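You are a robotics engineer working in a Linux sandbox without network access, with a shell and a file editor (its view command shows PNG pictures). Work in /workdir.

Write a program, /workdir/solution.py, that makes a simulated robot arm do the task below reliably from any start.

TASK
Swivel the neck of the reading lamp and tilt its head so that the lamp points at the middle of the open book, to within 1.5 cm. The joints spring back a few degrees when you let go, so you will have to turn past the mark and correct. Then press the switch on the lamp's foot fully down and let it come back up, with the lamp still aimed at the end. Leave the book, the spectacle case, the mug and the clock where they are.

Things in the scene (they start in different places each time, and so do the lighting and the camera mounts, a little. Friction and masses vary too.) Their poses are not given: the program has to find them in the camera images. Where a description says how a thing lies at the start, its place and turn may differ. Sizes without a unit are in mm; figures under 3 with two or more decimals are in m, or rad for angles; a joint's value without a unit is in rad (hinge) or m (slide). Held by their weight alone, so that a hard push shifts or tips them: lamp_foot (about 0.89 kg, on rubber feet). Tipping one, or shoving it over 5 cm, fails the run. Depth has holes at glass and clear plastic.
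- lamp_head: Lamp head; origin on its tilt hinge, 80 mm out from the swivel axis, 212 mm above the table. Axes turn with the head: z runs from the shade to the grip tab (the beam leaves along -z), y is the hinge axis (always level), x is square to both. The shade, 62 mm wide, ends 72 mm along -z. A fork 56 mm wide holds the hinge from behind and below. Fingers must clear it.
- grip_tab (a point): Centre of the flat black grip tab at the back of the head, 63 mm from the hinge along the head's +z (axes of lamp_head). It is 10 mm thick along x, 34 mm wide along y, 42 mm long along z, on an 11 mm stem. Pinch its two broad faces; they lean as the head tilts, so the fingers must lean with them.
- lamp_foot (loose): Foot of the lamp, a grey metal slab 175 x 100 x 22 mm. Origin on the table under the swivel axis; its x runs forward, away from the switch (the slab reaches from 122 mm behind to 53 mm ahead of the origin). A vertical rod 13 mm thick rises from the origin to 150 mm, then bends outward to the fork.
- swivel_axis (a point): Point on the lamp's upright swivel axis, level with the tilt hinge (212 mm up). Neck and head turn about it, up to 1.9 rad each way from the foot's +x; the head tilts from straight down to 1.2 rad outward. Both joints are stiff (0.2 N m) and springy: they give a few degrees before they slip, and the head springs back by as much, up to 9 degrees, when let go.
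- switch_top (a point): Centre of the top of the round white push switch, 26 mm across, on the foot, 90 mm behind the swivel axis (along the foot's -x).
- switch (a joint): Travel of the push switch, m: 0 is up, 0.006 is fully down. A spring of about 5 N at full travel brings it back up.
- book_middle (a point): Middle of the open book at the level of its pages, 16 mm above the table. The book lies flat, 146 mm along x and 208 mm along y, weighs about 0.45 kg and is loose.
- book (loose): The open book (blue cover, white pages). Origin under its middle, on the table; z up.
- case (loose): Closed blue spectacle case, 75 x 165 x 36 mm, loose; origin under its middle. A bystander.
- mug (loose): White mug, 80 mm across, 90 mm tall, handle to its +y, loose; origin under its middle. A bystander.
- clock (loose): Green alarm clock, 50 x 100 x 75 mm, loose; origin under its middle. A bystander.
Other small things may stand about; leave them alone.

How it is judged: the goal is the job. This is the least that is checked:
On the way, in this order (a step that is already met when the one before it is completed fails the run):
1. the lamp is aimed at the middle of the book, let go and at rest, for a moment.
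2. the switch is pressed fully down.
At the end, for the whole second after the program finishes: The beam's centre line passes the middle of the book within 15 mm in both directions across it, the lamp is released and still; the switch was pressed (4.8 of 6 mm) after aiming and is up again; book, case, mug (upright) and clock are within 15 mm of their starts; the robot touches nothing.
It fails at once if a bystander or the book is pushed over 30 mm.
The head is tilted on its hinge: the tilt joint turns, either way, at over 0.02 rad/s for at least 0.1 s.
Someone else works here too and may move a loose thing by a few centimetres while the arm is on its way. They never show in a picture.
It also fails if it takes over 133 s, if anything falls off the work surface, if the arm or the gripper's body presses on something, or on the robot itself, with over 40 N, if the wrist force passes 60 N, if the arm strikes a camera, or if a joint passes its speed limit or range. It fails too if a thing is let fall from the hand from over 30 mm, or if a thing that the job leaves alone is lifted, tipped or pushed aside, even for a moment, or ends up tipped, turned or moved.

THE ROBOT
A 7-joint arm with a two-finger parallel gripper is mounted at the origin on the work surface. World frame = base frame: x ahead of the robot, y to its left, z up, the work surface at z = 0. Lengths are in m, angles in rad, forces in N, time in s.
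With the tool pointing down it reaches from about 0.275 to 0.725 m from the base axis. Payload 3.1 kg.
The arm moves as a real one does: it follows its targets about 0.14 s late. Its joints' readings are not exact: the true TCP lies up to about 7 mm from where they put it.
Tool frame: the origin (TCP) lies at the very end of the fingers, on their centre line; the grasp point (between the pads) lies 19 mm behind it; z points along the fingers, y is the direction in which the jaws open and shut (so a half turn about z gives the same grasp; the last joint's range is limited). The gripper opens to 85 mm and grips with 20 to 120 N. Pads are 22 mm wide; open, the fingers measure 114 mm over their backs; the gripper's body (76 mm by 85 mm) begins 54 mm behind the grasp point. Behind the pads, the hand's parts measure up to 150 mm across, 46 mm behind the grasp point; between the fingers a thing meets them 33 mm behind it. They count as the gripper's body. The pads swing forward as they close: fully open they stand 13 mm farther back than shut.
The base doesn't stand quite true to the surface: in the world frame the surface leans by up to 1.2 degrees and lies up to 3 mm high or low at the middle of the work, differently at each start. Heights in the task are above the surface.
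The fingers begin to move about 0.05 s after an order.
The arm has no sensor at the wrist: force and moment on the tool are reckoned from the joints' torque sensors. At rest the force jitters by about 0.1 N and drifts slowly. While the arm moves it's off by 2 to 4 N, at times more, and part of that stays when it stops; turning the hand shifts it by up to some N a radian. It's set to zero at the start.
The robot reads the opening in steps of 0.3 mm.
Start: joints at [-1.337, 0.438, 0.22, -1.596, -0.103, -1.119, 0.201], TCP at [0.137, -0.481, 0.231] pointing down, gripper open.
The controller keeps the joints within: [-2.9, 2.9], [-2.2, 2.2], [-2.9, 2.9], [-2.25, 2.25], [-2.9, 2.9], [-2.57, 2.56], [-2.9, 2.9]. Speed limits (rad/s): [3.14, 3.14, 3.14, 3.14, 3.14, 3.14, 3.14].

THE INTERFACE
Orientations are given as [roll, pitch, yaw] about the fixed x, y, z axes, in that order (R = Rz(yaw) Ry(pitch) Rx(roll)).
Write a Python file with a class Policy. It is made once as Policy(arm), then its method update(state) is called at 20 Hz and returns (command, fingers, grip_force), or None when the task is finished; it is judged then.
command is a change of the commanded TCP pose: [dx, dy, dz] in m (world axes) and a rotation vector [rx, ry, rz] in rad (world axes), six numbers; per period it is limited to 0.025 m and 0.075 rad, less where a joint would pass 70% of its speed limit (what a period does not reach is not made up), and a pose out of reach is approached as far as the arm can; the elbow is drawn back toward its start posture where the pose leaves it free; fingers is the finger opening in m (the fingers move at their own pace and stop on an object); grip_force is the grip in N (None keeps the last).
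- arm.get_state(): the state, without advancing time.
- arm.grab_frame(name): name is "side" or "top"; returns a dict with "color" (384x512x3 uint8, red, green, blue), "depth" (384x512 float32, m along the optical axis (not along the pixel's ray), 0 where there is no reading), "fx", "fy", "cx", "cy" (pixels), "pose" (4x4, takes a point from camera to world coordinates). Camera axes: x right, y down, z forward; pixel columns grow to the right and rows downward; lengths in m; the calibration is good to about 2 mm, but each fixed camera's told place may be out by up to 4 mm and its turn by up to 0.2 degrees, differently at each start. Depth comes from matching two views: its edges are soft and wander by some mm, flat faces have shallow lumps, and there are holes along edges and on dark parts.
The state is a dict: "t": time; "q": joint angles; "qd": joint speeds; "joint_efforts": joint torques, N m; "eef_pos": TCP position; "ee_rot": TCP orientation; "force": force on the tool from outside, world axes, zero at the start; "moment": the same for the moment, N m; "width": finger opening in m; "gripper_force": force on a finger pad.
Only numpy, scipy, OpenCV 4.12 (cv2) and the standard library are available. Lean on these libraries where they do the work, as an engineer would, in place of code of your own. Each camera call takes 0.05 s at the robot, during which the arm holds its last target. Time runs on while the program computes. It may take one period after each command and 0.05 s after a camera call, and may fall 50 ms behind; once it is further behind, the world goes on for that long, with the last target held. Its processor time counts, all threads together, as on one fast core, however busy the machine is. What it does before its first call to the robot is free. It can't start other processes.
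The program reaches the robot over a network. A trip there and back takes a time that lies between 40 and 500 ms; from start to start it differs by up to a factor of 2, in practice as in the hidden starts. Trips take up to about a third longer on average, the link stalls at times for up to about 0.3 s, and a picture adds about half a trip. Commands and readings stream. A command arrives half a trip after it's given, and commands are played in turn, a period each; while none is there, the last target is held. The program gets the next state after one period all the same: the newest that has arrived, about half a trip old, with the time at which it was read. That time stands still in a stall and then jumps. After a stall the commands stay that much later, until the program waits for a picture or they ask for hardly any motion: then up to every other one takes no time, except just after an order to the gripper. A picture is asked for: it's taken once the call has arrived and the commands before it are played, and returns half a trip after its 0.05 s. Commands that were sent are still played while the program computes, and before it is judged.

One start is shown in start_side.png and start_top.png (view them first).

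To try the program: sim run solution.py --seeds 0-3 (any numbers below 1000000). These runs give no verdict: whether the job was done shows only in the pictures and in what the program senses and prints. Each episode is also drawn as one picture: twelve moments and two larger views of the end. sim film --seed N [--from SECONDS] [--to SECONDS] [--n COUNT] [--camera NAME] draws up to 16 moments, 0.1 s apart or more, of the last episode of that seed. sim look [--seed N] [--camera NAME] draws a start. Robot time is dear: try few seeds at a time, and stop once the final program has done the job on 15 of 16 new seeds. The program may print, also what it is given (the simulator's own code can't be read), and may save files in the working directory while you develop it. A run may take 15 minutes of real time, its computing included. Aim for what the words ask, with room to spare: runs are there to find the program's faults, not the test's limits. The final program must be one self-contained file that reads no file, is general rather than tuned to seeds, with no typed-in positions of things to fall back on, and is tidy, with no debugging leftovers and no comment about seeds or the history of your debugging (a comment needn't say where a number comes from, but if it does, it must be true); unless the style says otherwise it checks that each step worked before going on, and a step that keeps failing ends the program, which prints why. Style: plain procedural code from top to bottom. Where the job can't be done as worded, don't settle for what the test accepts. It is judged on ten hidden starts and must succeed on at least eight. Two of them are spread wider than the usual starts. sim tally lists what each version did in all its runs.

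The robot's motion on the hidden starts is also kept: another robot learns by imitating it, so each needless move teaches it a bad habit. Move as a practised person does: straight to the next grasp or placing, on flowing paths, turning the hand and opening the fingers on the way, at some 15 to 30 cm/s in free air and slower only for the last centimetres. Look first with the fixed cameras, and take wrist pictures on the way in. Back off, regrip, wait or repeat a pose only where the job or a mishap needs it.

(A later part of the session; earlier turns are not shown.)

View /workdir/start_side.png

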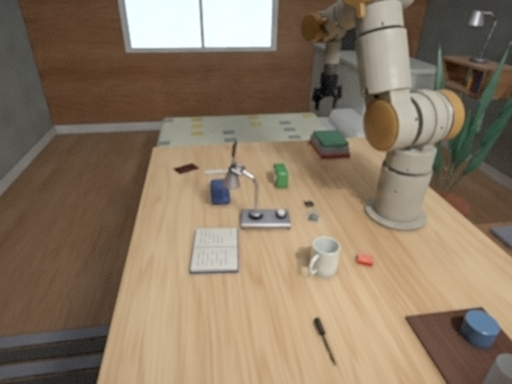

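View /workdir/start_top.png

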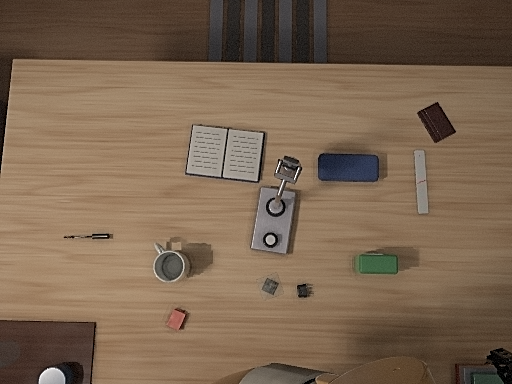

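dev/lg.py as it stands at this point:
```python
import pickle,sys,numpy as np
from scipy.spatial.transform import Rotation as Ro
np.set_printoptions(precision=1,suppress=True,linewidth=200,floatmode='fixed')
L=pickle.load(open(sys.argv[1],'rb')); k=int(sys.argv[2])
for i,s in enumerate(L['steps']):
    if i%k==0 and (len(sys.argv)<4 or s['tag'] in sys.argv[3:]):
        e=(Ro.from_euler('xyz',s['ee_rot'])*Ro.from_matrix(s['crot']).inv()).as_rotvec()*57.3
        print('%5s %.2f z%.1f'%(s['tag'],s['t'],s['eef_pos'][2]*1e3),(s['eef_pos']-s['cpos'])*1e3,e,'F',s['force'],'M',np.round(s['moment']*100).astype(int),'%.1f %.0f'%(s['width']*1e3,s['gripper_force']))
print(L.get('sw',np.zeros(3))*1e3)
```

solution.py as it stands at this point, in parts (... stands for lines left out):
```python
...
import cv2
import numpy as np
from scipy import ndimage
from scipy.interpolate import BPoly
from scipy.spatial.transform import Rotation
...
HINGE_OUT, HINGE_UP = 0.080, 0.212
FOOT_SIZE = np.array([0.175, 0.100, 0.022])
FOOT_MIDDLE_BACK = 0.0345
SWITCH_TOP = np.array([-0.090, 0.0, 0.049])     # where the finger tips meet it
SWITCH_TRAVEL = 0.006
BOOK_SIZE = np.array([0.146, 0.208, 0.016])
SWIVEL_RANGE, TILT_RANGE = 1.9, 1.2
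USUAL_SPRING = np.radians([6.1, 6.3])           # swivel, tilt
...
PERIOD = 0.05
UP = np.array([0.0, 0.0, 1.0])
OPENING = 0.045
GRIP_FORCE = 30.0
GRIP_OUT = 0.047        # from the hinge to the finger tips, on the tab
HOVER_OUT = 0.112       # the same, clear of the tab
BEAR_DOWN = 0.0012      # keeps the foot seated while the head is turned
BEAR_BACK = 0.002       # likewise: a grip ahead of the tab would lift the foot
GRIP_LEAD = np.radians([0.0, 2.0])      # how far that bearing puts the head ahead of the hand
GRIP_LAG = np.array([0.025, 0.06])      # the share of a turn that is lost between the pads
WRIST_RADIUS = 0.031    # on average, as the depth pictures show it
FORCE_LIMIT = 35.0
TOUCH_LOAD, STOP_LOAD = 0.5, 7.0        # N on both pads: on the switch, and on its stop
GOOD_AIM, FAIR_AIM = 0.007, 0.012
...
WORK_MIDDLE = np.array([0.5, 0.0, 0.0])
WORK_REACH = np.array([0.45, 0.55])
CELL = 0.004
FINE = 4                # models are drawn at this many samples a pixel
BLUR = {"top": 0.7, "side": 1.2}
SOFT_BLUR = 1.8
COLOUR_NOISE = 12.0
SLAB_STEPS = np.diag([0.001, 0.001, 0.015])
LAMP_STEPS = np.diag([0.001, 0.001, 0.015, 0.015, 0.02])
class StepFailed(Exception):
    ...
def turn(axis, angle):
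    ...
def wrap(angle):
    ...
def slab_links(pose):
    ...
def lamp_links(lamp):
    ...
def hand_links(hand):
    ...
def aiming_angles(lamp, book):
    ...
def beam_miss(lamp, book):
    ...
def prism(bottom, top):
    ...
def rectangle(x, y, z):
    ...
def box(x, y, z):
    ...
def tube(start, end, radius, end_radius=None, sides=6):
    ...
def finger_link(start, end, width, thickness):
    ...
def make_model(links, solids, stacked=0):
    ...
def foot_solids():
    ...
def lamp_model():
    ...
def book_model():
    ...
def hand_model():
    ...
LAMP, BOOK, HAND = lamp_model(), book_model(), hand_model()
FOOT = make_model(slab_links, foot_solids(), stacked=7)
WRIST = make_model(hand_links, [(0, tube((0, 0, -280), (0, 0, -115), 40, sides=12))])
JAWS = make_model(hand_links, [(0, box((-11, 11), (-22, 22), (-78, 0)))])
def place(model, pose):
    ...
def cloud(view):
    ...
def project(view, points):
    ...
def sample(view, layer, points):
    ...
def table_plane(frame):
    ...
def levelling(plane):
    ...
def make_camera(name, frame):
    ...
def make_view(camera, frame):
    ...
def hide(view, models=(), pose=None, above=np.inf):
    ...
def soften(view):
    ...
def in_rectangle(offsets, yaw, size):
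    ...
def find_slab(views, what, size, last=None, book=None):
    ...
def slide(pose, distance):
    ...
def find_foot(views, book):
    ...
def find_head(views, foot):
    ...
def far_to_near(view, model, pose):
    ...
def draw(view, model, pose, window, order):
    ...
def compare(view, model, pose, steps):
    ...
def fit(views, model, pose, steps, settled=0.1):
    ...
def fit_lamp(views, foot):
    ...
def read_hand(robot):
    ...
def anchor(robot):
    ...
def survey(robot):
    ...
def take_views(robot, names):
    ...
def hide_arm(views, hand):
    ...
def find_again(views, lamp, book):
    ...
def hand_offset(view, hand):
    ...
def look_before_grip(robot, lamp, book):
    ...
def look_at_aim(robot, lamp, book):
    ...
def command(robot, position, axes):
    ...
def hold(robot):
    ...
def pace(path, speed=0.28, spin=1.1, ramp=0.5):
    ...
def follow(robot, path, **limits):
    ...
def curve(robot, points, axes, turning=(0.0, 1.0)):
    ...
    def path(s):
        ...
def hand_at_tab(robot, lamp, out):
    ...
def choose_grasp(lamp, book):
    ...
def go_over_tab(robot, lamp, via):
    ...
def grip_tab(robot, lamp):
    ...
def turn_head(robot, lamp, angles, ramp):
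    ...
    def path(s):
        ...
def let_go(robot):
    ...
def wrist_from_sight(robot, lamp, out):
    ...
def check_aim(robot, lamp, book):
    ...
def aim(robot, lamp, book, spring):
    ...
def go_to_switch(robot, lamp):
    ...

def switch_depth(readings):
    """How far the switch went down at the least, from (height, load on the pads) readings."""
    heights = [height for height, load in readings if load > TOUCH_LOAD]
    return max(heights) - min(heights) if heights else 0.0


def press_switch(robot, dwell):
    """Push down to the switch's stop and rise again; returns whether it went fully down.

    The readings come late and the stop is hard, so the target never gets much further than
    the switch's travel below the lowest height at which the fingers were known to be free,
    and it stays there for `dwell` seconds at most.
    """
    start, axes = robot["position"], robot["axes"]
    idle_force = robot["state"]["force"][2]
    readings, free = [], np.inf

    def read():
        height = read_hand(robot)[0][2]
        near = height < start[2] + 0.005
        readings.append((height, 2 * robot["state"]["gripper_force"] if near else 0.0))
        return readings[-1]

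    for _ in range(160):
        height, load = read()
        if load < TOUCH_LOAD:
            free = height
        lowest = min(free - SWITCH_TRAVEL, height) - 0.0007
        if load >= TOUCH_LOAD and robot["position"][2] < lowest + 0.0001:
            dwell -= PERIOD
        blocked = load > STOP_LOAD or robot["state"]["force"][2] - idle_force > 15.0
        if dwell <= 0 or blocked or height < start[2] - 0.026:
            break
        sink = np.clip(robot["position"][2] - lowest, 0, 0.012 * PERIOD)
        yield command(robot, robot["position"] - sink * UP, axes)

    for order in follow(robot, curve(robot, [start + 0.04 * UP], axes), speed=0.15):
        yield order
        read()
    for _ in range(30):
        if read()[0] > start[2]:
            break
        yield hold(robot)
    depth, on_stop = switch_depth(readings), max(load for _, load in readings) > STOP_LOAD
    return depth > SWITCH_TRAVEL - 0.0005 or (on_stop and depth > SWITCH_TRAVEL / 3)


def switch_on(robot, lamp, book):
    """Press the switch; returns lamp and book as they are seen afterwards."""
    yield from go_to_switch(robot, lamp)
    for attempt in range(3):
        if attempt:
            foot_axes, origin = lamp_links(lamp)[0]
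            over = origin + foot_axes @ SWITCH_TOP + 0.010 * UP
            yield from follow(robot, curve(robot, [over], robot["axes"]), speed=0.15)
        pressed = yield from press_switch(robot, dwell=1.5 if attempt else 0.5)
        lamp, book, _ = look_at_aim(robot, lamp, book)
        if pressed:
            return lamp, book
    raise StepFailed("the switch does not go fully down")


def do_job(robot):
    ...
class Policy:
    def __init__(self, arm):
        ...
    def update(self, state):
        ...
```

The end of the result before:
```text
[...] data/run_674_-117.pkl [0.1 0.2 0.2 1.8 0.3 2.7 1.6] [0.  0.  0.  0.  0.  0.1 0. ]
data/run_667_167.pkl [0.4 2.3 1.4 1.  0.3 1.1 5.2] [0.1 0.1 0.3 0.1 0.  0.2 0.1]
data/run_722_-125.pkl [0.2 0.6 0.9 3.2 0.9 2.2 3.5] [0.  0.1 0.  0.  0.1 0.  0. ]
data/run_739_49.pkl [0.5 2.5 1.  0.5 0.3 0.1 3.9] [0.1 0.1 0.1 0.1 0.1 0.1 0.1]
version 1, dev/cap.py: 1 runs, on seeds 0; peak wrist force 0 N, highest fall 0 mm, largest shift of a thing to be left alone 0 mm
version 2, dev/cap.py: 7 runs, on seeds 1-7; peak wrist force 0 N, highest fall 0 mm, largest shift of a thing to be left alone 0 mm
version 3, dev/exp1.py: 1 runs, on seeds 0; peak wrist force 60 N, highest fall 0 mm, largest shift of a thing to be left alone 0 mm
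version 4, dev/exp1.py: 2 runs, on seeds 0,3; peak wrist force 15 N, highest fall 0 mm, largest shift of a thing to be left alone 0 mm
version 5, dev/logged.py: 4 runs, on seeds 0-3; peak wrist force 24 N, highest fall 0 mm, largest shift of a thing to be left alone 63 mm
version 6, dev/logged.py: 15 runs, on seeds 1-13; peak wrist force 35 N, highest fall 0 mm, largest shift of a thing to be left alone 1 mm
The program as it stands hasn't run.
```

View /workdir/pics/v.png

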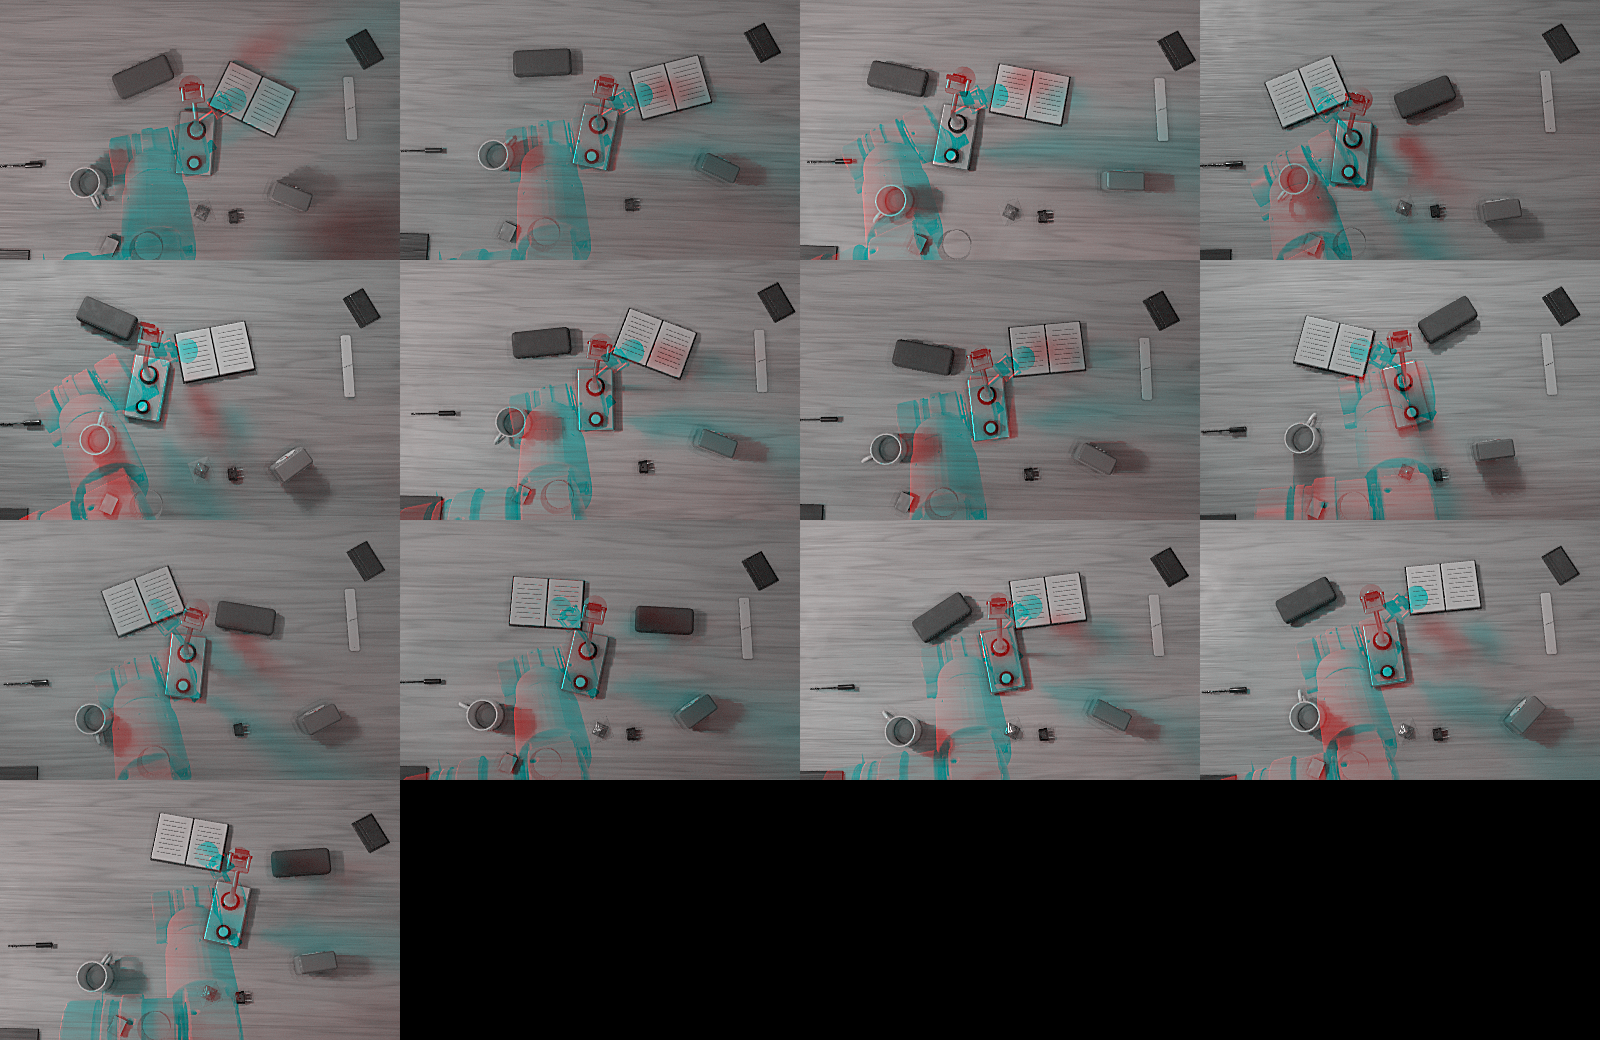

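```bash
cd /workdir; sed "s#data/run_#data/mis_#" dev/logged.py > dev/mis_a.py; cp dev/mis_a.py dev/mis_b.py
cat >> dev/mis_a.py <<'E'
sv=S.survey; lb=S.look_before_grip
def s2(R): l,b=sv(R); return l+[.03,-.025,.1,.1,0],b
def l2(R,l,b): l,b=lb(R,l,b); return l,b+[.03,.03,0]
S.survey=s2; S.look_before_grip=l2
E
cat >> dev/mis_b.py <<'E'
lb=S.look_before_grip; gs=S.go_to_switch
def l2(R,l,b): l,b=lb(R,l,b); return l+[.006,.038,0,0,0],b
def g2(R,l): yield from gs(R,l+[-.035,0,0,0,0])
S.look_before_grip=l2; S.go_to_switch=g2
E
sim run dev/mis_a.py --seeds 14; sim run dev/mis_b.py --seeds 13
```

```text
seed 14: ran (31.23 s, 2.17 s of it while the program computed)
  peaks (forces smoothed over 0.04 s; joint_speed as a share of its limit): {'wrist_N': 34.33, 'joint_speed': 0.38}
  printed:
      2.1 survey           [526.4  50.1  10.4  14.3  11.5] [ 703.5 -115.3   14.6] mark [-43.   39.6] run 0
      7.4 look_before_grip [526.5  50.   10.2  14.6  12.4] [ 703.5 -115.3   14.6] mark [-43.   39.6] he [-0.2 -3.1  8.6] sync [ 0.5 -3.9  5.5]
          turn to [-40.5  46.5]
          turn to [-33.2  40.5]
     15.4 look_at_aim      [530.   50.6   8.8 -31.1  40. ] [ 703.7 -115.2   14.5] mark [-43.6  39.2] he [0. 0. 0.] sync [ 0.1 -0.   0. ]
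    turn 1: the beam is 52.9 mm from the middle of the book
          turn to [-50.9  30.7]
          turn to [-43.6  39.2]
     21.8 look_at_aim      [529.9  50.5   8.9 -44.4  39.5] [ 703.7 -115.2   14.5] mark [-43.6  39.3] he [0. 0. 0.] sync [ 0.1  0.1 -0. ]
    turn 2: the beam is 3.8 mm from the middle of the book
     29.6 look_at_aim      [529.7  50.6   8.9 -44.4  40.2] [ 703.9 -115.1   14.5] mark [-43.6  39.3] he [0. 0. 0.] sync [-0.2 -0.2  0. ]
    switch pressed: the beam is 6.3 mm from the middle of the book
    go_over_tab 3.9s Fz -4..1 | grip_tab 2.2s Fz -3..2 | turn_head 3.6s Fz -5..25 | grip_tab 1.5s Fz -1..18 | turn_head 2.5s Fz 10..19 | go_to_switch 2.0s Fz -3..10 | press_switch 3.6s Fz -3..34 qmax [1.3 1.  0.9 1.9 0.5 1.3 1.6]
seed 14 drawn, picture: /workdir/pics/film_31_14.png
1 run
seed 13: stopped at 28.30 s: the force at the wrist passed 60 N (28.3 s, 2.42 s of it while the program computed)
  peaks (forces smoothed over 0.04 s; joint_speed as a share of its limit): {'wrist_N': 60.2, 'joint_speed': 0.43}
  printed:
      2.0 survey           [514.7  43.6  -6.9 -17.2  16.4] [667.3 167.3  20.9] mark [39.  30.7] run 0
      6.5 look_before_grip [514.7  43.6  -6.9 -17.2  16.4] [667.3 167.3  20.9] mark [39.  30.7] he [-0.  -3.   9.9] sync [ 0.5 -4.   5.4]
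     13.5 look_at_aim      [514.7  43.6  -7.  -17.   16.3] [667.7 168.   20.6] mark [39.1 30.9] he [0. 0. 0.] sync [0.1 0.  0. ]
          turn to [46.6 36.1]
          turn to [39.1 30.9]
     22.8 look_at_aim      [514.9  43.4  -8.5  39.   31.7] [667.6 167.6  20.9] mark [39.1 30.8] he [0. 0. 0.] sync [-0.4  0.  -0.2]
    turn 2: the beam is 4.4 mm from the middle of the book
seed 13 drawn, picture: /workdir/pics/film_32_13.png
1 run
```

```bash
cd /workdir; python3 dev/lg.py data/mis_70*.pkl 1 press_switch | tail -44 | cut -c14-; cat > dev/pr.py <<'E'
import pickle,glob,numpy as np,sys
for f in sys.argv[1:]:
    S=[s for s in pickle.load(open(f,'rb'))['steps'] if s['tag']=='press_switch']
    z=np.array([s['eef_pos'][2] for s in S])*1e3;c=np.array([s['cpos'][2] for s in S])*1e3;g=np.array([s['gripper_force'] for s in S]);t=np.array([s['t'] for s in S])
    i=np.argmax(g>.25);j=np.argmax(g>2.7);k=(g>.7)&(g<2.3)&(np.arange(len(g))<j);p=np.polyfit(g[k],z[k],1)
    print(f[5:],'free %.2f touch %.2f stop %.2f min %.2f cmd %.2f'%(z[i-1],z[i],z[j],z.min(),c.min()),'on stop %.2fs pad max %.1f'%(np.ptp(t[g>2.7]) if j else 0,g.max()),'slope %.2f z(2.4) %.2f'%(p[0],np.polyval(p,2.4)))
E
python3 dev/pr.py data/mis_7* $(ls -t data/run_*)
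```

```text
25.22 z44.2 [-0.4 -0.2  7.0] [-0.0  0.1 -0.0] F [-0.3  1.0 -0.2] M [ -7  -4 -10] 0.0 0
25.27 z43.8 [-0.3 -0.2  6.7] [-0.0  0.0 -0.0] F [-0.1  1.4 -0.4] M [ -7  -1 -12] 0.0 0
25.32 z43.4 [-0.3 -0.1  6.7] [-0.0  0.0 -0.0] F [-0.4  1.3 -0.5] M [ -8  -2 -13] 0.0 0
25.37 z43.2 [-0.1 -0.1  6.7] [-0.0 -0.0 -0.0] F [-0.7  1.1 -0.8] M [ -9  -6 -10] 0.0 0
25.38 z43.1 [ 0.0 -0.1  6.7] [-0.0 -0.0 -0.0] F [-0.8  1.0 -0.8] M [-9 -8 -7] 0.0 0
25.38 z43.1 [ 0.0 -0.1  6.7] [-0.0 -0.0 -0.0] F [-0.8  1.0 -0.8] M [-9 -8 -7] 0.0 0
25.50 z42.3 [0.5 0.0 6.6] [ 0.0 -0.1 -0.0] F [-1.1  1.5 -1.3] M [-12 -13  -9] 0.0 0
25.55 z42.0 [0.7 0.1 6.7] [ 0.0 -0.1 -0.0] F [-0.9  1.1 -1.1] M [-10 -11  -6] 0.0 0
25.63 z41.5 [1.1 0.2 6.7] [ 0.0 -0.2 -0.0] F [-1.4  1.2 -0.9] M [-10 -12  -7] 0.0 0
25.68 z41.2 [1.3 0.2 6.7] [ 0.0 -0.2 -0.0] F [-1.2  0.9 -1.2] M [-11 -15  -4] 0.0 0
25.73 z40.6 [1.4 0.2 6.1] [ 0.0 -0.2  0.0] F [-1.4  1.7  0.5] M [ -8 -16  -8] 0.0 1
25.75 z40.3 [1.4 0.2 5.8] [ 0.0 -0.2  0.0] F [-1.4  1.6  0.1] M [ -7 -23  -7] 0.0 1
25.77 z39.9 [1.4 0.2 5.4] [ 0.0 -0.2  0.0] F [-1.4  1.9  0.5] M [ -7 -30  -5] 0.0 1
25.82 z39.0 [1.3 0.2 4.5] [ 0.0 -0.2  0.0] F [-1.0  2.0  1.3] M [ -3 -41  -5] -0.0 1
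25.88 z38.5 [1.3 0.2 4.0] [ 0.0 -0.2  0.0] F [0.4 2.2 1.6] M [ -1 -55  -8] -0.0 1
25.93 z38.1 [1.3 0.2 3.6] [ 0.0 -0.2  0.0] F [0.8 2.3 1.7] M [  2 -64  -9] -0.0 1
26.03 z37.8 [1.2 0.2 3.2] [ 0.0 -0.2  0.0] F [1.9 2.5 2.5] M [ 10 -85  -8] -0.0 2
26.08 z37.5 [1.1 0.2 3.0] [ 0.0 -0.1  0.0] F [1.8 2.3 2.3] M [  8 -85  -8] -0.0 2
26.12 z37.3 [1.0 0.1 2.8] [ 0.0 -0.1  0.0] F [2.6 2.6 2.6] M [ 12 -88  -9] -0.0 2
26.12 z37.3 [1.0 0.1 2.8] [ 0.0 -0.1  0.0] F [2.6 2.6 2.6] M [ 12 -88  -9] -0.0 2
26.17 z37.2 [1.0 0.1 2.5] [ 0.0 -0.1  0.0] F [2.7 2.4 2.7] M [ 10 -87  -9] -0.0 2
26.22 z36.9 [0.7 0.1 1.8] [-0.0 -0.1  0.0] F [3.1 2.6 2.6] M [ 11 -88 -13] -0.0 2
26.27 z36.7 [0.7 0.0 0.4] [-0.0 -0.1  0.0] F [3.2 3.2 3.1] M [ 11 -89 -16] -0.0 2
26.38 z35.7 [ 0.7  0.0 -3.0] [-0.0 -0.1  0.0] F [4.2 2.2 3.8] M [  20 -102   -9] -0.0 2
26.43 z35.2 [ 0.7 -0.0 -7.1] [-0.0 -0.1  0.0] F [4.9 2.1 3.8] M [  21 -109   -7] -0.0 2
26.48 z34.9 [  0.8  -0.1 -12.3] [-0.0 -0.1  0.0] F [4.9 2.0 3.8] M [  24 -121   -5] -0.0 2
26.53 z34.8 [  0.8  -0.1 -18.4] [-0.0 -0.1  0.0] F [4.6 2.6 6.8] M [  35 -108   -4] -0.0 4
26.58 z34.7 [  0.9  -0.2 -25.1] [-0.0 -0.1  0.0] F [ 4.5  3.0 11.1] M [ 42 -97  -5] -0.0 6
26.63 z34.7 [  1.0  -0.3 -31.8] [-0.0 -0.1  0.0] F [ 4.0  3.5 13.1] M [ 54 -89  -6] -0.0 7
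26.68 z34.6 [  1.0  -0.3 -37.9] [-0.0 -0.0  0.0] F [ 3.9  3.8 16.4] M [ 59 -83  -8] -0.0 8
26.73 z34.5 [  1.1  -0.4 -42.9] [-0.0 -0.0  0.0] F [ 3.5  4.0 18.6] M [ 67 -78  -6] -0.0 10
26.78 z34.5 [  1.1  -0.4 -46.5] [-0.0 -0.0  0.0] F [ 3.1  4.6 21.5] M [ 73 -73  -6] -0.0 11
26.83 z34.4 [  1.1  -0.5 -48.9] [-0.0 -0.0  0.0] F [ 2.7  4.7 24.0] M [ 81 -67  -5] -0.0 12
26.89 z34.3 [  1.2  -0.5 -50.2] [-0.0 -0.0  0.0] F [ 1.9  5.2 27.1] M [ 89 -62  -4] -0.0 14
26.94 z34.3 [  1.2  -0.5 -50.8] [-0.0 -0.0  0.0] F [ 1.6  5.7 29.0] M [ 94 -60  -3] -0.0 15
26.99 z34.2 [  1.2  -0.5 -50.9] [-0.1 -0.0  0.0] F [ 1.6  5.9 31.5] M [102 -56  -3] -0.0 16
27.04 z34.2 [  1.2  -0.5 -51.0] [-0.1  0.0  0.0] F [ 1.1  5.9 33.5] M [107 -54  -1] -0.0 17
27.07 z34.2 [  1.2  -0.5 -51.0] [-0.1  0.0  0.0] F [ 1.2  5.7 33.1] M [100 -52  -2] -0.0 17
27.12 z34.5 [  1.2  -0.4 -50.6] [-0.0 -0.0  0.0] F [ 2.5  3.6 18.3] M [ 60 -65  -3] -0.0 10
27.18 z35.4 [  0.7  -0.4 -49.8] [-0.0  0.0  0.0] F [4.9 1.3 3.1] M [   9 -105   -4] -0.0 2
27.23 z37.9 [ -0.8  -0.8 -47.3] [-0.1  0.2 -0.0] F [3.2 1.1 1.4] M [  6 -66  -7] -0.0 1
27.26 z40.4 [ -1.9  -1.0 -44.8] [-0.1  0.4 -0.0] F [2.8 0.9 0.1] M [ -4 -31 -17] -0.0 1
27.31 z45.1 [ -4.1  -1.4 -40.0] [-0.1  0.6 -0.0] F [ 1.7  1.1 -3.1] M [-16   1 -24] -0.0 0

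mis_704_-115.pkl free 41.22 touch 40.60 stop 34.80 min 34.19 cmd 34.51 on stop 0.59s pad max 17.1 slope -3.49 z(2.4) 34.85
run_667_167.pkl free 43.52 touch 42.87 stop 37.27 min 37.22 cmd 36.82 on stop 0.59s pad max 6.5 slope -3.46 z(2.4) 37.44
run_643_-45.pkl free 40.94 touch 40.89 stop 34.76 min 34.57 cmd 34.24 on stop 0.72s pad max 7.6 slope -3.45 z(2.4) 34.86
run_674_-117.pkl free 39.26 touch 38.04 stop 32.54 min 32.44 cmd 32.32 on stop 0.55s pad max 4.8 slope -3.46 z(2.4) 32.57
run_722_-125.pkl free 41.58 touch 41.08 stop 35.04 min 34.82 cmd 34.88 on stop 0.66s pad max 7.4 slope -3.46 z(2.4) 35.08
run_653_-144.pkl free 42.72 touch 42.21 stop 36.19 min 35.82 cmd 36.02 on stop 0.69s pad max 11.8 slope -3.40 z(2.4) 36.34
run_636_-206.pkl free 45.07 touch 44.07 stop 38.50 min 38.36 cmd 38.37 on stop 0.52s pad max 6.9 slope -3.45 z(2.4) 38.59
run_628_-151.pkl free 45.45 touch 44.88 stop 39.13 min 39.06 cmd 38.60 on stop 0.54s pad max 4.7 slope -3.44 z(2.4) 39.21
run_739_49.pkl free 45.43 touch 44.88 stop 39.19 min 39.12 cmd 38.60 on stop 0.52s pad max 6.2 slope -3.46 z(2.4) 39.33
run_637_254.pkl free 43.18 touch 42.86 stop 36.87 min 36.84 cmd 36.38 on stop 0.47s pad max 8.4 slope -3.42 z(2.4) 37.18
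run_637_-59.pkl free 44.98 touch 44.39 stop 38.52 min 38.41 cmd 38.11 on stop 0.57s pad max 5.5 slope -3.44 z(2.4) 38.60
run_664_192.pkl free 42.51 touch 41.94 stop 36.27 min 36.16 cmd 35.70 on stop 0.42s pad max 7.1 slope -3.45 z(2.4) 36.42
run_649_-126.pkl free 38.30 touch 37.68 stop 31.77 min 31.65 cmd 31.42 on stop 0.38s pad max 8.0 slope -3.46 z(2.4) 31.93
run_671_145.pkl free 41.80 touch 41.44 stop 35.25 min 35.17 cmd 35.00 on stop 0.43s pad max 7.0 slope -3.45 z(2.4) 35.44
```

```bash
cd /workdir; python3 - <<'E'
s=open('solution.py').read()
def rep(a,b):
    global s
    assert s.count(a)==1,a
    s=s.replace(a,b)
rep('def press_switch(robot, dwell):','def press_switch(robot, dwell, floor):')
rep('''    and it stays there for `dwell` seconds at most.
''','''    and it stays there for `dwell` seconds at most. Should the fingers miss the switch, the
    height `floor` keeps them off the foot.
''')
rep('''        lowest = min(free - SWITCH_TRAVEL, height) - 0.0007
''','''        lowest = max(min(free - SWITCH_TRAVEL, height) - 0.0007, floor)
''')
rep('height < start[2] - 0.026','height < floor + 0.001')
rep('press_switch(robot, dwell=1.5 if attempt else 0.5)','''press_switch(robot, dwell=0.25 + 0.25 * attempt,
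                                          floor=SWITCH_TOP[2] - 0.013 - 0.003 * attempt)''')
rep('''    for order in follow(robot, curve(robot, [start + 0.04 * UP], axes), speed=0.15):''','''    for order in follow(robot, curve(robot, [start + 0.05 * UP], axes), speed=0.15, ramp=0.4):''')
open('solution.py','w').write(s)
E
sed -i 's/^S.look_before_grip=l2; S.go_to/S.go_to/' dev/mis_b.py; sim run dev/mis_b.py --seeds 13;  sim run dev/logged.py --seeds 14-15; python3 dev/pr.py $(ls -t data/run_*|head -2); sed -n '1,55p;/- looking$/,$p' solution.py; awk 'length>100' solution.py
```

```text
seed 13: ran (25.37 s, 1.93 s of it while the program computed)
  peaks (forces smoothed over 0.04 s; joint_speed as a share of its limit): {'wrist_N': 17.85, 'joint_speed': 0.44}
  printed:
      2.0 survey           [514.7  43.6  -6.9 -17.2  16.4] [667.3 167.3  20.9] mark [39.  30.7] run 0
      6.5 look_before_grip [514.7  43.6  -6.9 -17.2  16.4] [667.3 167.3  20.9] mark [39.  30.7] he [-0.  -3.   9.9] sync [ 0.5 -4.   5.4]
          turn to [46.5 35.9]
          turn to [39.  30.7]
     15.3 look_at_aim      [519.2  44.9  -7.   38.9  30.7] [667.6 167.6  20.9] mark [39.6 29.9] he [0. 0. 0.] sync [-0.1  0.  -0.1]
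    turn 1: the beam is 4.5 mm from the middle of the book
     23.7 look_at_aim      [519.8  44.8  -6.   39.2  30.8] [667.7 167.6  20.9] mark [39.7 29.8] he [0. 0. 0.] sync [ 0.2 -0.2  0.2]
    switch pressed: the beam is 5.2 mm from the middle of the book
    go_over_tab 3.0s Fz -1..3 | grip_tab 1.9s Fz -0..3 | turn_head 3.7s Fz -5..12 | check_aim 0.9s Fz -1..13 | go_to_switch 1.8s Fz -2..4 | press_switch 4.5s Fz -0..17 qmax [1.3 0.7 0.6 2.1 0.6 1.1 2.3]
seed 13 drawn, picture: /workdir/pics/film_33_13.png
1 run
seed 14: ran (24.76 s, 1.82 s of it while the program computed)
  peaks (forces smoothed over 0.04 s; joint_speed as a share of its limit): {'wrist_N': 26.36, 'joint_speed': 0.4}
  printed:
      2.1 survey           [526.4  50.1  10.4  14.3  11.5] [ 703.5 -115.3   14.6] mark [-43.   39.6] run 0
      7.3 look_before_grip [526.4  50.1  10.4  14.3  11.5] [ 703.5 -115.3   14.6] mark [-43.   39.6] he [-0.3 -3.6  8.4] sync [ 0.5 -3.9  5.5]
          turn to [-50.6  45.6]
          turn to [-43.   39.6]
     15.5 look_at_aim      [530.3  51.1   7.2 -42.4  38.7] [ 703.8 -115.2   14.5] mark [-43.8  39.3] he [0. 0. 0.] sync [ 0.1 -0.1  0. ]
    turn 1: the beam is 6.8 mm from the middle of the book
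     23.2 look_at_aim      [530.1  51.2   7.2 -42.4  39.4] [ 703.8 -115.2   14.5] mark [-43.8  39.3] he [0. 0. 0.] sync [ 0.  0. -0.]
    switch pressed: the beam is 5.8 mm from the middle of the book
    go_over_tab 3.8s Fz -4..1 | grip_tab 2.0s Fz -2..3 | turn_head 3.9s Fz -7..23 | go_to_switch 2.0s Fz -3..19 | press_switch 3.5s Fz -2..18 qmax [1.3 0.9 0.7 1.9 0.6 1.3 1.4]
seed 15: ran (21.62 s, 1.67 s of it while the program computed)
  peaks (forces smoothed over 0.04 s; joint_speed as a share of its limit): {'wrist_N': 17.87, 'joint_speed': 0.34}
  printed:
      1.7 survey           [523.5  54.8 -13.  -10.5   5.9] [ 632.5 -122.    14.1] mark [-58.4  33.1] run 0
      6.4 look_before_grip [523.5  54.8 -13.  -10.5   5.9] [ 632.5 -122.    14.1] mark [-58.4  33.1] he [-1.3  0.3  9. ] sync [ 0.4 -3.8  5.5]
          turn to [-65.7  39. ]
          turn to [-58.4  33.1]
     13.6 look_at_aim      [526.2  55.8 -15.8 -58.6  31.9] [ 632.4 -121.9   14.3] mark [-59.1  33. ] he [0. 0. 0.] sync [ 0.1  0.  -0.1]
    turn 1: the beam is 5.5 mm from the middle of the book
     20.1 look_at_aim      [525.5  55.7 -16.1 -58.3  32.4] [ 632.4 -122.    14.3] mark [-59.  33.] he [0. 0. 0.] sync [ 0.  -0.1  0.1]
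    switch pressed: the beam is 4.0 mm from the middle of the book
    go_over_tab 3.5s Fz -2..4 | grip_tab 1.9s Fz 1..3 | turn_head 3.6s Fz -3..18 | go_to_switch 1.9s Fz -1..13 | press_switch 3.0s Fz -1..11 qmax [1.3 0.7 0.8 1.9 0.7 1.4 1. ]
seed 14 drawn, picture: /workdir/pics/film_35_14.png
seed 15 drawn, picture: /workdir/pics/film_35_15.png
2 run
run_704_-115.pkl free 41.26 touch 40.79 stop 34.79 min 34.52 cmd 34.55 on stop 0.34s pad max 9.1 slope -3.47 z(2.4) 34.84
run_632_-122.pkl free 40.37 touch 39.51 stop 33.94 min 33.89 cmd 33.68 on stop 0.26s pad max 4.6 slope -3.45 z(2.4) 34.02
"""Aim the reading lamp at the middle of the book, then press its switch.

Things are found roughly in the depth pictures, then exactly by drawing faceted
models over the colour pictures. They are placed in a scene frame: the world
frame, levelled to the table.
    book = [x, y, yaw]
    lamp = [x, y, yaw of the foot, heading of the neck, tilt of the head]
The job is the generator do_job(), at the end, which yields one command a period.
"""
import cv2
import numpy as np
from scipy import ndimage
from scipy.interpolate import BPoly
from scipy.spatial.transform import Rotation

# The things, m and rad.
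HINGE_OUT, HINGE_UP = 0.080, 0.212
FOOT_SIZE = np.array([0.175, 0.100, 0.022])
FOOT_MIDDLE_BACK = 0.0345
SWITCH_TOP = np.array([-0.090, 0.0, 0.049])     # where the finger tips meet it
SWITCH_TRAVEL = 0.006
BOOK_SIZE = np.array([0.146, 0.208, 0.016])
SWIVEL_RANGE, TILT_RANGE = 1.9, 1.2
USUAL_SPRING = np.radians([6.1, 6.3])           # swivel, tilt

# The hand and its motion.
PERIOD = 0.05
UP = np.array([0.0, 0.0, 1.0])
OPENING = 0.045
GRIP_FORCE = 30.0
GRIP_OUT = 0.047        # from the hinge to the finger tips, on the tab
HOVER_OUT = 0.112       # the same, clear of the tab
BEAR_DOWN = 0.0012      # keeps the foot seated while the head is turned
BEAR_BACK = 0.002       # likewise: a grip ahead of the tab would lift the foot
GRIP_LEAD = np.radians([0.0, 2.0])      # how far that bearing puts the head ahead of the hand
GRIP_LAG = np.array([0.025, 0.06])      # the share of a turn that is lost between the pads
WRIST_RADIUS = 0.031    # on average, as the depth pictures show it
FORCE_LIMIT = 35.0
TOUCH_LOAD, STOP_LOAD = 0.5, 7.0        # N on both pads: on the switch, and on its stop
GOOD_AIM, FAIR_AIM = 0.007, 0.012

# The pictures.
WORK_MIDDLE = np.array([0.5, 0.0, 0.0])
WORK_REACH = np.array([0.45, 0.55])
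CELL = 0.004
FINE = 4                # models are drawn at this many samples a pixel
BLUR = {"top": 0.7, "side": 1.2}
SOFT_BLUR = 1.8
COLOUR_NOISE = 12.0
SLAB_STEPS = np.diag([0.001, 0.001, 0.015])
LAMP_STEPS = np.diag([0.001, 0.001, 0.015, 0.015, 0.02])


class StepFailed(Exception):
    """A step cannot be done; the text says why."""
# ---------------------------------------------------------------- looking

def read_hand(robot):
    """The hand's position and axes in the scene frame, by the joints' readings."""
    state, matrix = robot["state"], robot["to_scene"]
    return (matrix[:3, :3] @ state["eef_pos"] + matrix[:3, 3],
            matrix[:3, :3] @ turn("xyz", state["ee_rot"]))


def anchor(robot):
    """Let the next move start from where the resting hand is."""
    robot["state"] = robot["arm"].get_state()
    robot["position"], robot["axes"] = read_hand(robot)
    return np.r_[robot["position"], Rotation.from_matrix(robot["axes"]).as_rotvec()]


def survey(robot):
    """Set up the scene frame and find lamp and book, with the arm still out of the way."""
    frames = {name: robot["arm"].grab_frame(name) for name in ("top", "side")}
    cameras = robot["cameras"] = {name: make_camera(name, frames[name]) for name in frames}
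    views = [make_view(cameras[name], frames[name]) for name in frames]
    book = find_slab(views, "book", BOOK_SIZE)
    book = fit([hide(views[0], above=0.05)], BOOK, book, SLAB_STEPS)
    foot = fit([hide(views[0], above=0.1)], FOOT, find_foot(views, book), SLAB_STEPS, settled=0.3)
    from_side = fit_lamp(views[1:], foot)
    lamp = fit(views[:1], LAMP, np.r_[foot, from_side[3:]], LAMP_STEPS)

    # The side camera is moved to agree with the top one; the arm is taken to lie between them.
    shift = (lamp - from_side)[:2]
    if np.linalg.norm(shift) > 0.025:
        raise StepFailed("the two cameras disagree on where the lamp is")
    cameras["side"]["pose"][:2, 3] += shift
    robot["to_scene"] = levelling((cameras["top"]["plane"] + cameras["side"]["plane"]) / 2)
    robot["to_scene"][:2, 3] += shift / 2
    robot["backdrop"] = views[1]["image"]
    lamp[4] = (lamp[4] + from_side[4]) / 2
    anchor(robot)
    return lamp, book


def take_views(robot, names):
    frames = {name: robot["arm"].grab_frame(name) for name in names}
    return [make_view(robot["cameras"][name], frames[name]) for name in names], anchor(robot)


def hide_arm(views, hand):
    return [hide(view, (HAND, JAWS, WRIST), hand, above=0.32) for view in views]


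def find_again(views, lamp, book):
    """Lamp and book, which may have shifted by some centimetres."""
    book = find_slab(views, "book", BOOK_SIZE, book)
    slab = find_slab(views, "lamp's foot", FOOT_SIZE, slide(lamp, -FOOT_MIDDLE_BACK), book)
    lamp = fit_lamp(views, slide(slab, FOOT_MIDDLE_BACK))
    book = fit([hide(view, (LAMP,), lamp, above=0.05) for view in views], BOOK, book, SLAB_STEPS)
    return lamp, book


def hand_offset(view, hand):
    """Where the hand is seen, less where it is read: across the view by colour, along by depth."""
    across = np.c_[0.001 * view["pose"][:3, :2].T, np.zeros((2, 3))]
    (axes, seen), = hand_links(fit([hide(view, (WRIST,), hand)], HAND, hand, across))
    sight = view["pose"][:3, 3] - seen
    facing = (sight @ axes)[:2]
    local = (view["points"] - seen) @ axes @ turn("z", np.arctan2(facing[1], facing[0]))
    wrist = local[np.all(np.abs(local - [WRIST_RADIUS, 0, -0.19]) < [0.03, 0.015, 0.07], axis=-1)]
    if len(wrist) > 50:
        seen = seen + sight * (wrist[:, 0].mean() - WRIST_RADIUS) / np.linalg.norm(facing)
    return seen - hand[:3]


def look_before_grip(robot, lamp, book):
    """From over the tab: see if anything has been moved, and where the hand truly is."""
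    views, hand = take_views(robot, ["side"])
    new_lamp, new_book = find_again(hide_arm(views, hand), lamp, book)
    if np.linalg.norm((new_lamp - lamp)[:2]) > 0.004 or abs(new_lamp[2] - lamp[2]) > 0.05:
        lamp = new_lamp
    if np.linalg.norm((new_book - book)[:2]) > 0.015:
        book = new_book

    offset = hand_offset({**views[0], "backdrop": robot["backdrop"]}, hand)
    if np.linalg.norm(offset) < 0.025:
        robot["to_scene"][:3, 3] += offset
    anchor(robot)
    return lamp, book


def look_at_aim(robot, lamp, book):
    """Lamp and book from both cameras, and whether the top one had a good view of the shade."""
    views, hand = take_views(robot, ["side", "top"])
    views = hide_arm(views, hand)
    lamp, book = find_again(views, lamp, book)
    axes, hinge = lamp_links(lamp)[2]
    angles = np.linspace(-np.pi / 2, np.pi / 2, 15)
    front_rim = np.c_[0.031 * np.cos(angles), 0.031 * np.sin(angles), np.full(15, -0.072)]
    u, v = np.rint(project(views[1], hinge + front_rim @ axes.T)).astype(int).T
    anchor(robot)
    return lamp, book, views[1]["hidden"][v, u].mean() < 0.25


# ---------------------------------------------------------------- moving

def command(robot, position, axes):
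    """The order that moves the target to a pose of the scene frame."""
    to_world = robot["to_scene"][:3, :3].T
    spin = Rotation.from_matrix(axes @ robot["axes"].T).as_rotvec()
    change = np.r_[to_world @ (position - robot["position"]), to_world @ spin]
    robot["position"], robot["axes"] = position, axes
    return change, robot["fingers"], GRIP_FORCE


def hold(robot):
    return command(robot, robot["position"], robot["axes"])


def pace(path, speed=0.28, spin=1.1, ramp=0.5):
    """For each period, how far along path(0..1) to be, with a soft start and stop."""
    marks = np.linspace(0, 1, 41)
    positions, axes = zip(*map(path, marks))
    turns = Rotation.from_matrix(axes)
    times = np.maximum(np.linalg.norm(np.diff(positions, axis=0), axis=1) / speed,
                       (turns[1:] * turns[:-1].inv()).magnitude() / spin)
    times = np.r_[0, np.cumsum(times + 1e-6)]
    rates = np.convolve(np.ones(int(times[-1] / PERIOD) + 1),
                        np.hanning(round(ramp / PERIOD) + 2)[1:-1])
    return np.interp(np.cumsum(rates) / rates.sum(), times / times[-1], marks)


def follow(robot, path, **limits):
    for s in pace(path, **limits):
        yield command(robot, *path(s))


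def curve(robot, points, axes, turning=(0.0, 1.0)):
    """A Bezier path from the target, turning to `axes` over the part `turning` of its length."""
    bezier = BPoly(np.array([robot["position"], *points])[:, None], [0, 1])
    start = robot["axes"]
    # The tool's x never swings through the robot's own direction: the last joint ends there.
    yaw = np.arctan2(axes[1, 0], axes[0, 0]) - np.arctan2(start[1, 0], start[0, 0])
    lean = Rotation.from_matrix(turn("z", -yaw) @ axes @ start.T).as_rotvec()

    def path(s):
        part = np.interp(s, turning, [0, 1])
        lean_now = Rotation.from_rotvec(part * lean).as_matrix()
        return bezier(s), turn("z", part * yaw) @ lean_now @ start
    return path


def hand_at_tab(robot, lamp, out):
    """The hand's pose in line with the head, with the finger tips `out` from the hinge."""
    axes, hinge = lamp_links(lamp)[2]
    return hinge + axes @ [-BEAR_BACK, 0.0, out], axes @ robot["grasp"]


# ---------------------------------------------------------------- the steps

def choose_grasp(lamp, book):
    """Of the two ways round to pinch the tab, the one whose last joint has room for the turn."""
    side = 1.0 if wrap(aiming_angles(lamp, book)[0]) + wrap(lamp[3]) > 0 else -1.0
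    return np.array([[0, -side, 0], [-side, 0, 0], [0, 0, -1]])


def go_over_tab(robot, lamp, via):
    position, axes = hand_at_tab(robot, lamp, HOVER_OUT)
    robot["fingers"] = OPENING
    yield from follow(robot, curve(robot, [*via, position - 0.04 * axes[:, 2], position], axes))
    for _ in range(3):
        yield hold(robot)


def grip_tab(robot, lamp):
    """Close on the tab; returns whether it is between the pads."""
    position, axes = hand_at_tab(robot, lamp, GRIP_OUT)
    distance = min(np.linalg.norm(position - robot["position"]), HOVER_OUT - GRIP_OUT)
    lined_up = position - axes[:, 2] * (distance if distance > 0.03 else 0.0)
    yield from follow(robot, curve(robot, [lined_up, lined_up, position], axes, (0.0, 0.7)),
                      speed=0.15)
    robot["fingers"] = 0.0
    for _ in range(50):
        yield hold(robot)
        if robot["state"]["gripper_force"] > GRIP_FORCE / 2 and robot["state"]["width"] < 0.013:
            return robot["state"]["width"] > 0.007
    return False


def turn_head(robot, lamp, angles, ramp):
    """Carry the tab round both joints; returns whether the force stayed low all the way."""
    start_force = robot["state"]["force"]
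    start_sink = hand_at_tab(robot, lamp, GRIP_OUT)[0][2] - robot["position"][2]

    def path(s):
        between = np.r_[lamp[:3], lamp[3:] + s * (angles - lamp[3:])]
        position, axes = hand_at_tab(robot, between, GRIP_OUT)
        return position - UP * np.interp(s, [0, 0.05], [start_sink, BEAR_DOWN]), axes

    for s in pace(path, spin=0.6, ramp=ramp):
        if np.linalg.norm(robot["state"]["force"] - start_force) > FORCE_LIMIT:
            return False
        yield command(robot, *path(s))
    return True


def let_go(robot):
    robot["fingers"] = OPENING
    for _ in range(7):
        yield hold(robot)


def wrist_from_sight(robot, lamp, out):
    """How far ahead and to the left of the wrist the top camera's line to the hinge passes."""
    axes, hinge = lamp_links(lamp)[2]
    wrist = hinge + (out + 0.33) * axes[:, 2]
    sight = robot["cameras"]["top"]["pose"][:3, 3] - hinge
    return (hinge + sight * (wrist[2] - hinge[2]) / sight[2] - wrist)[:2]


def check_aim(robot, lamp, book):
    """Look with the fingers still round the tab, or draw back first if the wrist hides the head."""
    ahead, left = wrist_from_sight(robot, lamp, GRIP_OUT)
    if ahead > 0.09 or not -0.11 < left < 0.19:     # the wrist's housing juts out to the left
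        lamp, book, well_seen = look_at_aim(robot, lamp, book)
        if well_seen:
            return lamp, book
    clear = robot["position"] - (HOVER_OUT - GRIP_OUT) * robot["axes"][:, 2]
    back = max(0.11 - wrist_from_sight(robot, lamp, HOVER_OUT)[0], 0.03)
    yield from follow(robot, curve(robot, [clear, clear, clear - [back, 0, 0]], robot["axes"]),
                      speed=0.2)
    return look_at_aim(robot, lamp, book)[:2]


def aim(robot, lamp, book, spring):
    """From over the tab: turn past the mark, ease back, let go and look, until the beam is on.

    `spring`, how far each joint springs back, is corrected in place after each turn.
    """
    lamp, book = look_before_grip(robot, lamp, book)
    for attempt in range(6):
        mark = aiming_angles(lamp, book)
        if abs(wrap(mark[0] - lamp[2])) > SWIVEL_RANGE or not 0 < mark[1] < TILT_RANGE:
            raise StepFailed("the book lies where the lamp cannot point")
        if not (yield from grip_tab(robot, lamp)):
            trouble = "the fingers missed the tab"
            yield from let_go(robot)
            yield from go_over_tab(robot, lamp, [])
            lamp, book, _ = look_at_aim(robot, lamp, book)
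            continue

        way = np.sign(mark - lamp[3:]) * (np.abs(mark - lamp[3:]) > 0.01)
        past = mark + way * spring + GRIP_LAG * (mark - lamp[3:]) - GRIP_LEAD
        turned = ((yield from turn_head(robot, lamp, past, ramp=0.7))
                  and (yield from turn_head(robot, np.r_[lamp[:3], past], mark, ramp=0.5)))
        yield from let_go(robot)
        before = lamp
        lamp, book = yield from check_aim(robot, np.r_[lamp[:3], mark], book)
        if robot["state"]["width"] < OPENING - 0.005:
            raise StepFailed("the fingers did not let go of the tab")
        if turned:
            short = way * wrap(mark - lamp[3:])
            stuck = way * wrap(lamp - before)[3:] < 0.006
            trust = np.where(stuck, 1.4, 0.8 if attempt else 0.4)
            spring[:] = np.clip(spring + trust * short, 0.02, 0.2)

        # If the foot has slid along the jaws, the hand was off by that much.
        jaws = lamp_links(lamp)[2][0][:, 0]
        slid = np.clip((lamp - before)[:2] @ jaws[:2], -0.008, 0.008)
        robot["to_scene"][:3, 3] += slid * jaws
        anchor(robot)

        miss = beam_miss(lamp, book)
        print(f"turn {attempt + 1}: the beam is {miss * 1000:.1f} mm from the middle of the book")
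        if miss < (GOOD_AIM if attempt < 3 else FAIR_AIM):
            return lamp, book
        trouble = "the beam stays off the mark" if turned else "the head resists being turned"
    raise StepFailed(f"cannot aim the lamp: {trouble}")


def go_to_switch(robot, lamp):
    """Draw off the tab and come down behind the rod, shutting the fingers on the way."""
    foot_axes, origin = lamp_links(lamp)[0]
    switch = origin + foot_axes @ SWITCH_TOP
    # The hand is widest along its jaws, so they are kept turned away from the rod.
    swivel = wrap(lamp[3] - lamp[2])
    jaws = lamp[2] + np.copysign(np.clip(abs(swivel), np.pi / 4, np.pi / 2), swivel)
    head_axes, hinge = lamp_links(lamp)[2]
    to_clear = max(HOVER_OUT + 0.02 - (robot["position"] - hinge) @ head_axes[:, 2], 0.0)
    clear = robot["position"] - to_clear * robot["axes"][:, 2]
    behind = switch - 0.03 * foot_axes[:, 0]
    path = curve(robot, [clear, clear, behind + 0.33 * UP, behind + 0.25 * UP,
                         switch + 0.10 * UP, switch + 0.007 * UP],
                 turn("z", jaws) @ robot["grasp"], turning=(0.15, 0.75))
    for s in pace(path):
        robot["fingers"] = OPENING if s < 0.3 else 0.0
        yield command(robot, *path(s))


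def switch_depth(readings):
    """How far the switch went down at the least, from (height, load on the pads) readings."""
    heights = [height for height, load in readings if load > TOUCH_LOAD]
    return max(heights) - min(heights) if heights else 0.0


def press_switch(robot, dwell, floor):
    """Push down to the switch's stop and rise again; returns whether it went fully down.

    The readings come late and the stop is hard, so the target never gets much further than
    the switch's travel below the lowest height at which the fingers were known to be free,
    and it stays there for `dwell` seconds at most. Should the fingers miss the switch, the
    height `floor` keeps them off the foot.
    """
    start, axes = robot["position"], robot["axes"]
    idle_force = robot["state"]["force"][2]
    readings, free = [], np.inf

    def read():
        height = read_hand(robot)[0][2]
        near = height < start[2] + 0.005
        readings.append((height, 2 * robot["state"]["gripper_force"] if near else 0.0))
        return readings[-1]

    for _ in range(160):
        height, load = read()
        if load < TOUCH_LOAD:
            free = height
        lowest = max(min(free - SWITCH_TRAVEL, height) - 0.0007, floor)
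        if load >= TOUCH_LOAD and robot["position"][2] < lowest + 0.0001:
            dwell -= PERIOD
        blocked = load > STOP_LOAD or robot["state"]["force"][2] - idle_force > 15.0
        if dwell <= 0 or blocked or height < floor + 0.001:
            break
        sink = np.clip(robot["position"][2] - lowest, 0, 0.012 * PERIOD)
        yield command(robot, robot["position"] - sink * UP, axes)

    for order in follow(robot, curve(robot, [start + 0.05 * UP], axes), speed=0.15, ramp=0.4):
        yield order
        read()
    for _ in range(30):
        if read()[0] > start[2]:
            break
        yield hold(robot)
    depth, on_stop = switch_depth(readings), max(load for _, load in readings) > STOP_LOAD
    return depth > SWITCH_TRAVEL - 0.0005 or (on_stop and depth > SWITCH_TRAVEL / 3)


def switch_on(robot, lamp, book):
    """Press the switch; returns lamp and book as they are seen afterwards."""
    yield from go_to_switch(robot, lamp)
    for attempt in range(3):
        if attempt:
            foot_axes, origin = lamp_links(lamp)[0]
            over = origin + foot_axes @ SWITCH_TOP + 0.010 * UP
            yield from follow(robot, curve(robot, [over], robot["axes"]), speed=0.15)
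        pressed = yield from press_switch(robot, dwell=0.25 + 0.25 * attempt,
                                          floor=SWITCH_TOP[2] - 0.013 - 0.003 * attempt)
        lamp, book, _ = look_at_aim(robot, lamp, book)
        if pressed:
            return lamp, book
    raise StepFailed("the switch does not go fully down")


def do_job(robot):
    try:
        lamp, book = survey(robot)
        robot["grasp"] = choose_grasp(lamp, book)
        spring = USUAL_SPRING.copy()
        hover = hand_at_tab(robot, lamp, HOVER_OUT)[0]
        via = [np.r_[(robot["position"][:2] + hover[:2]) / 2, hover[2]]]
        for _ in range(2):
            yield from go_over_tab(robot, lamp, via)
            lamp, book = yield from aim(robot, lamp, book, spring)
            lamp, book = yield from switch_on(robot, lamp, book)
            miss = beam_miss(lamp, book)
            print(f"switch pressed: the beam is {miss * 1000:.1f} mm from the middle of the book")
            if miss < FAIR_AIM:
                return
            via = [robot["position"] + 0.32 * UP] * 3
        raise StepFailed("the lamp does not stay aimed while the switch is pressed")
    except StepFailed as reason:
        print(f"stopped: {reason}")


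class Policy:
    def __init__(self, arm):
        self.robot = {"arm": arm, "fingers": OPENING}
        self.job = do_job(self.robot)

    def update(self, state):
        self.robot["state"] = state
        return next(self.job, None)
    points = np.concatenate([view["points"][(np.abs(view["height"] - 0.18) < 0.06) & ~view["hidden"]]
```

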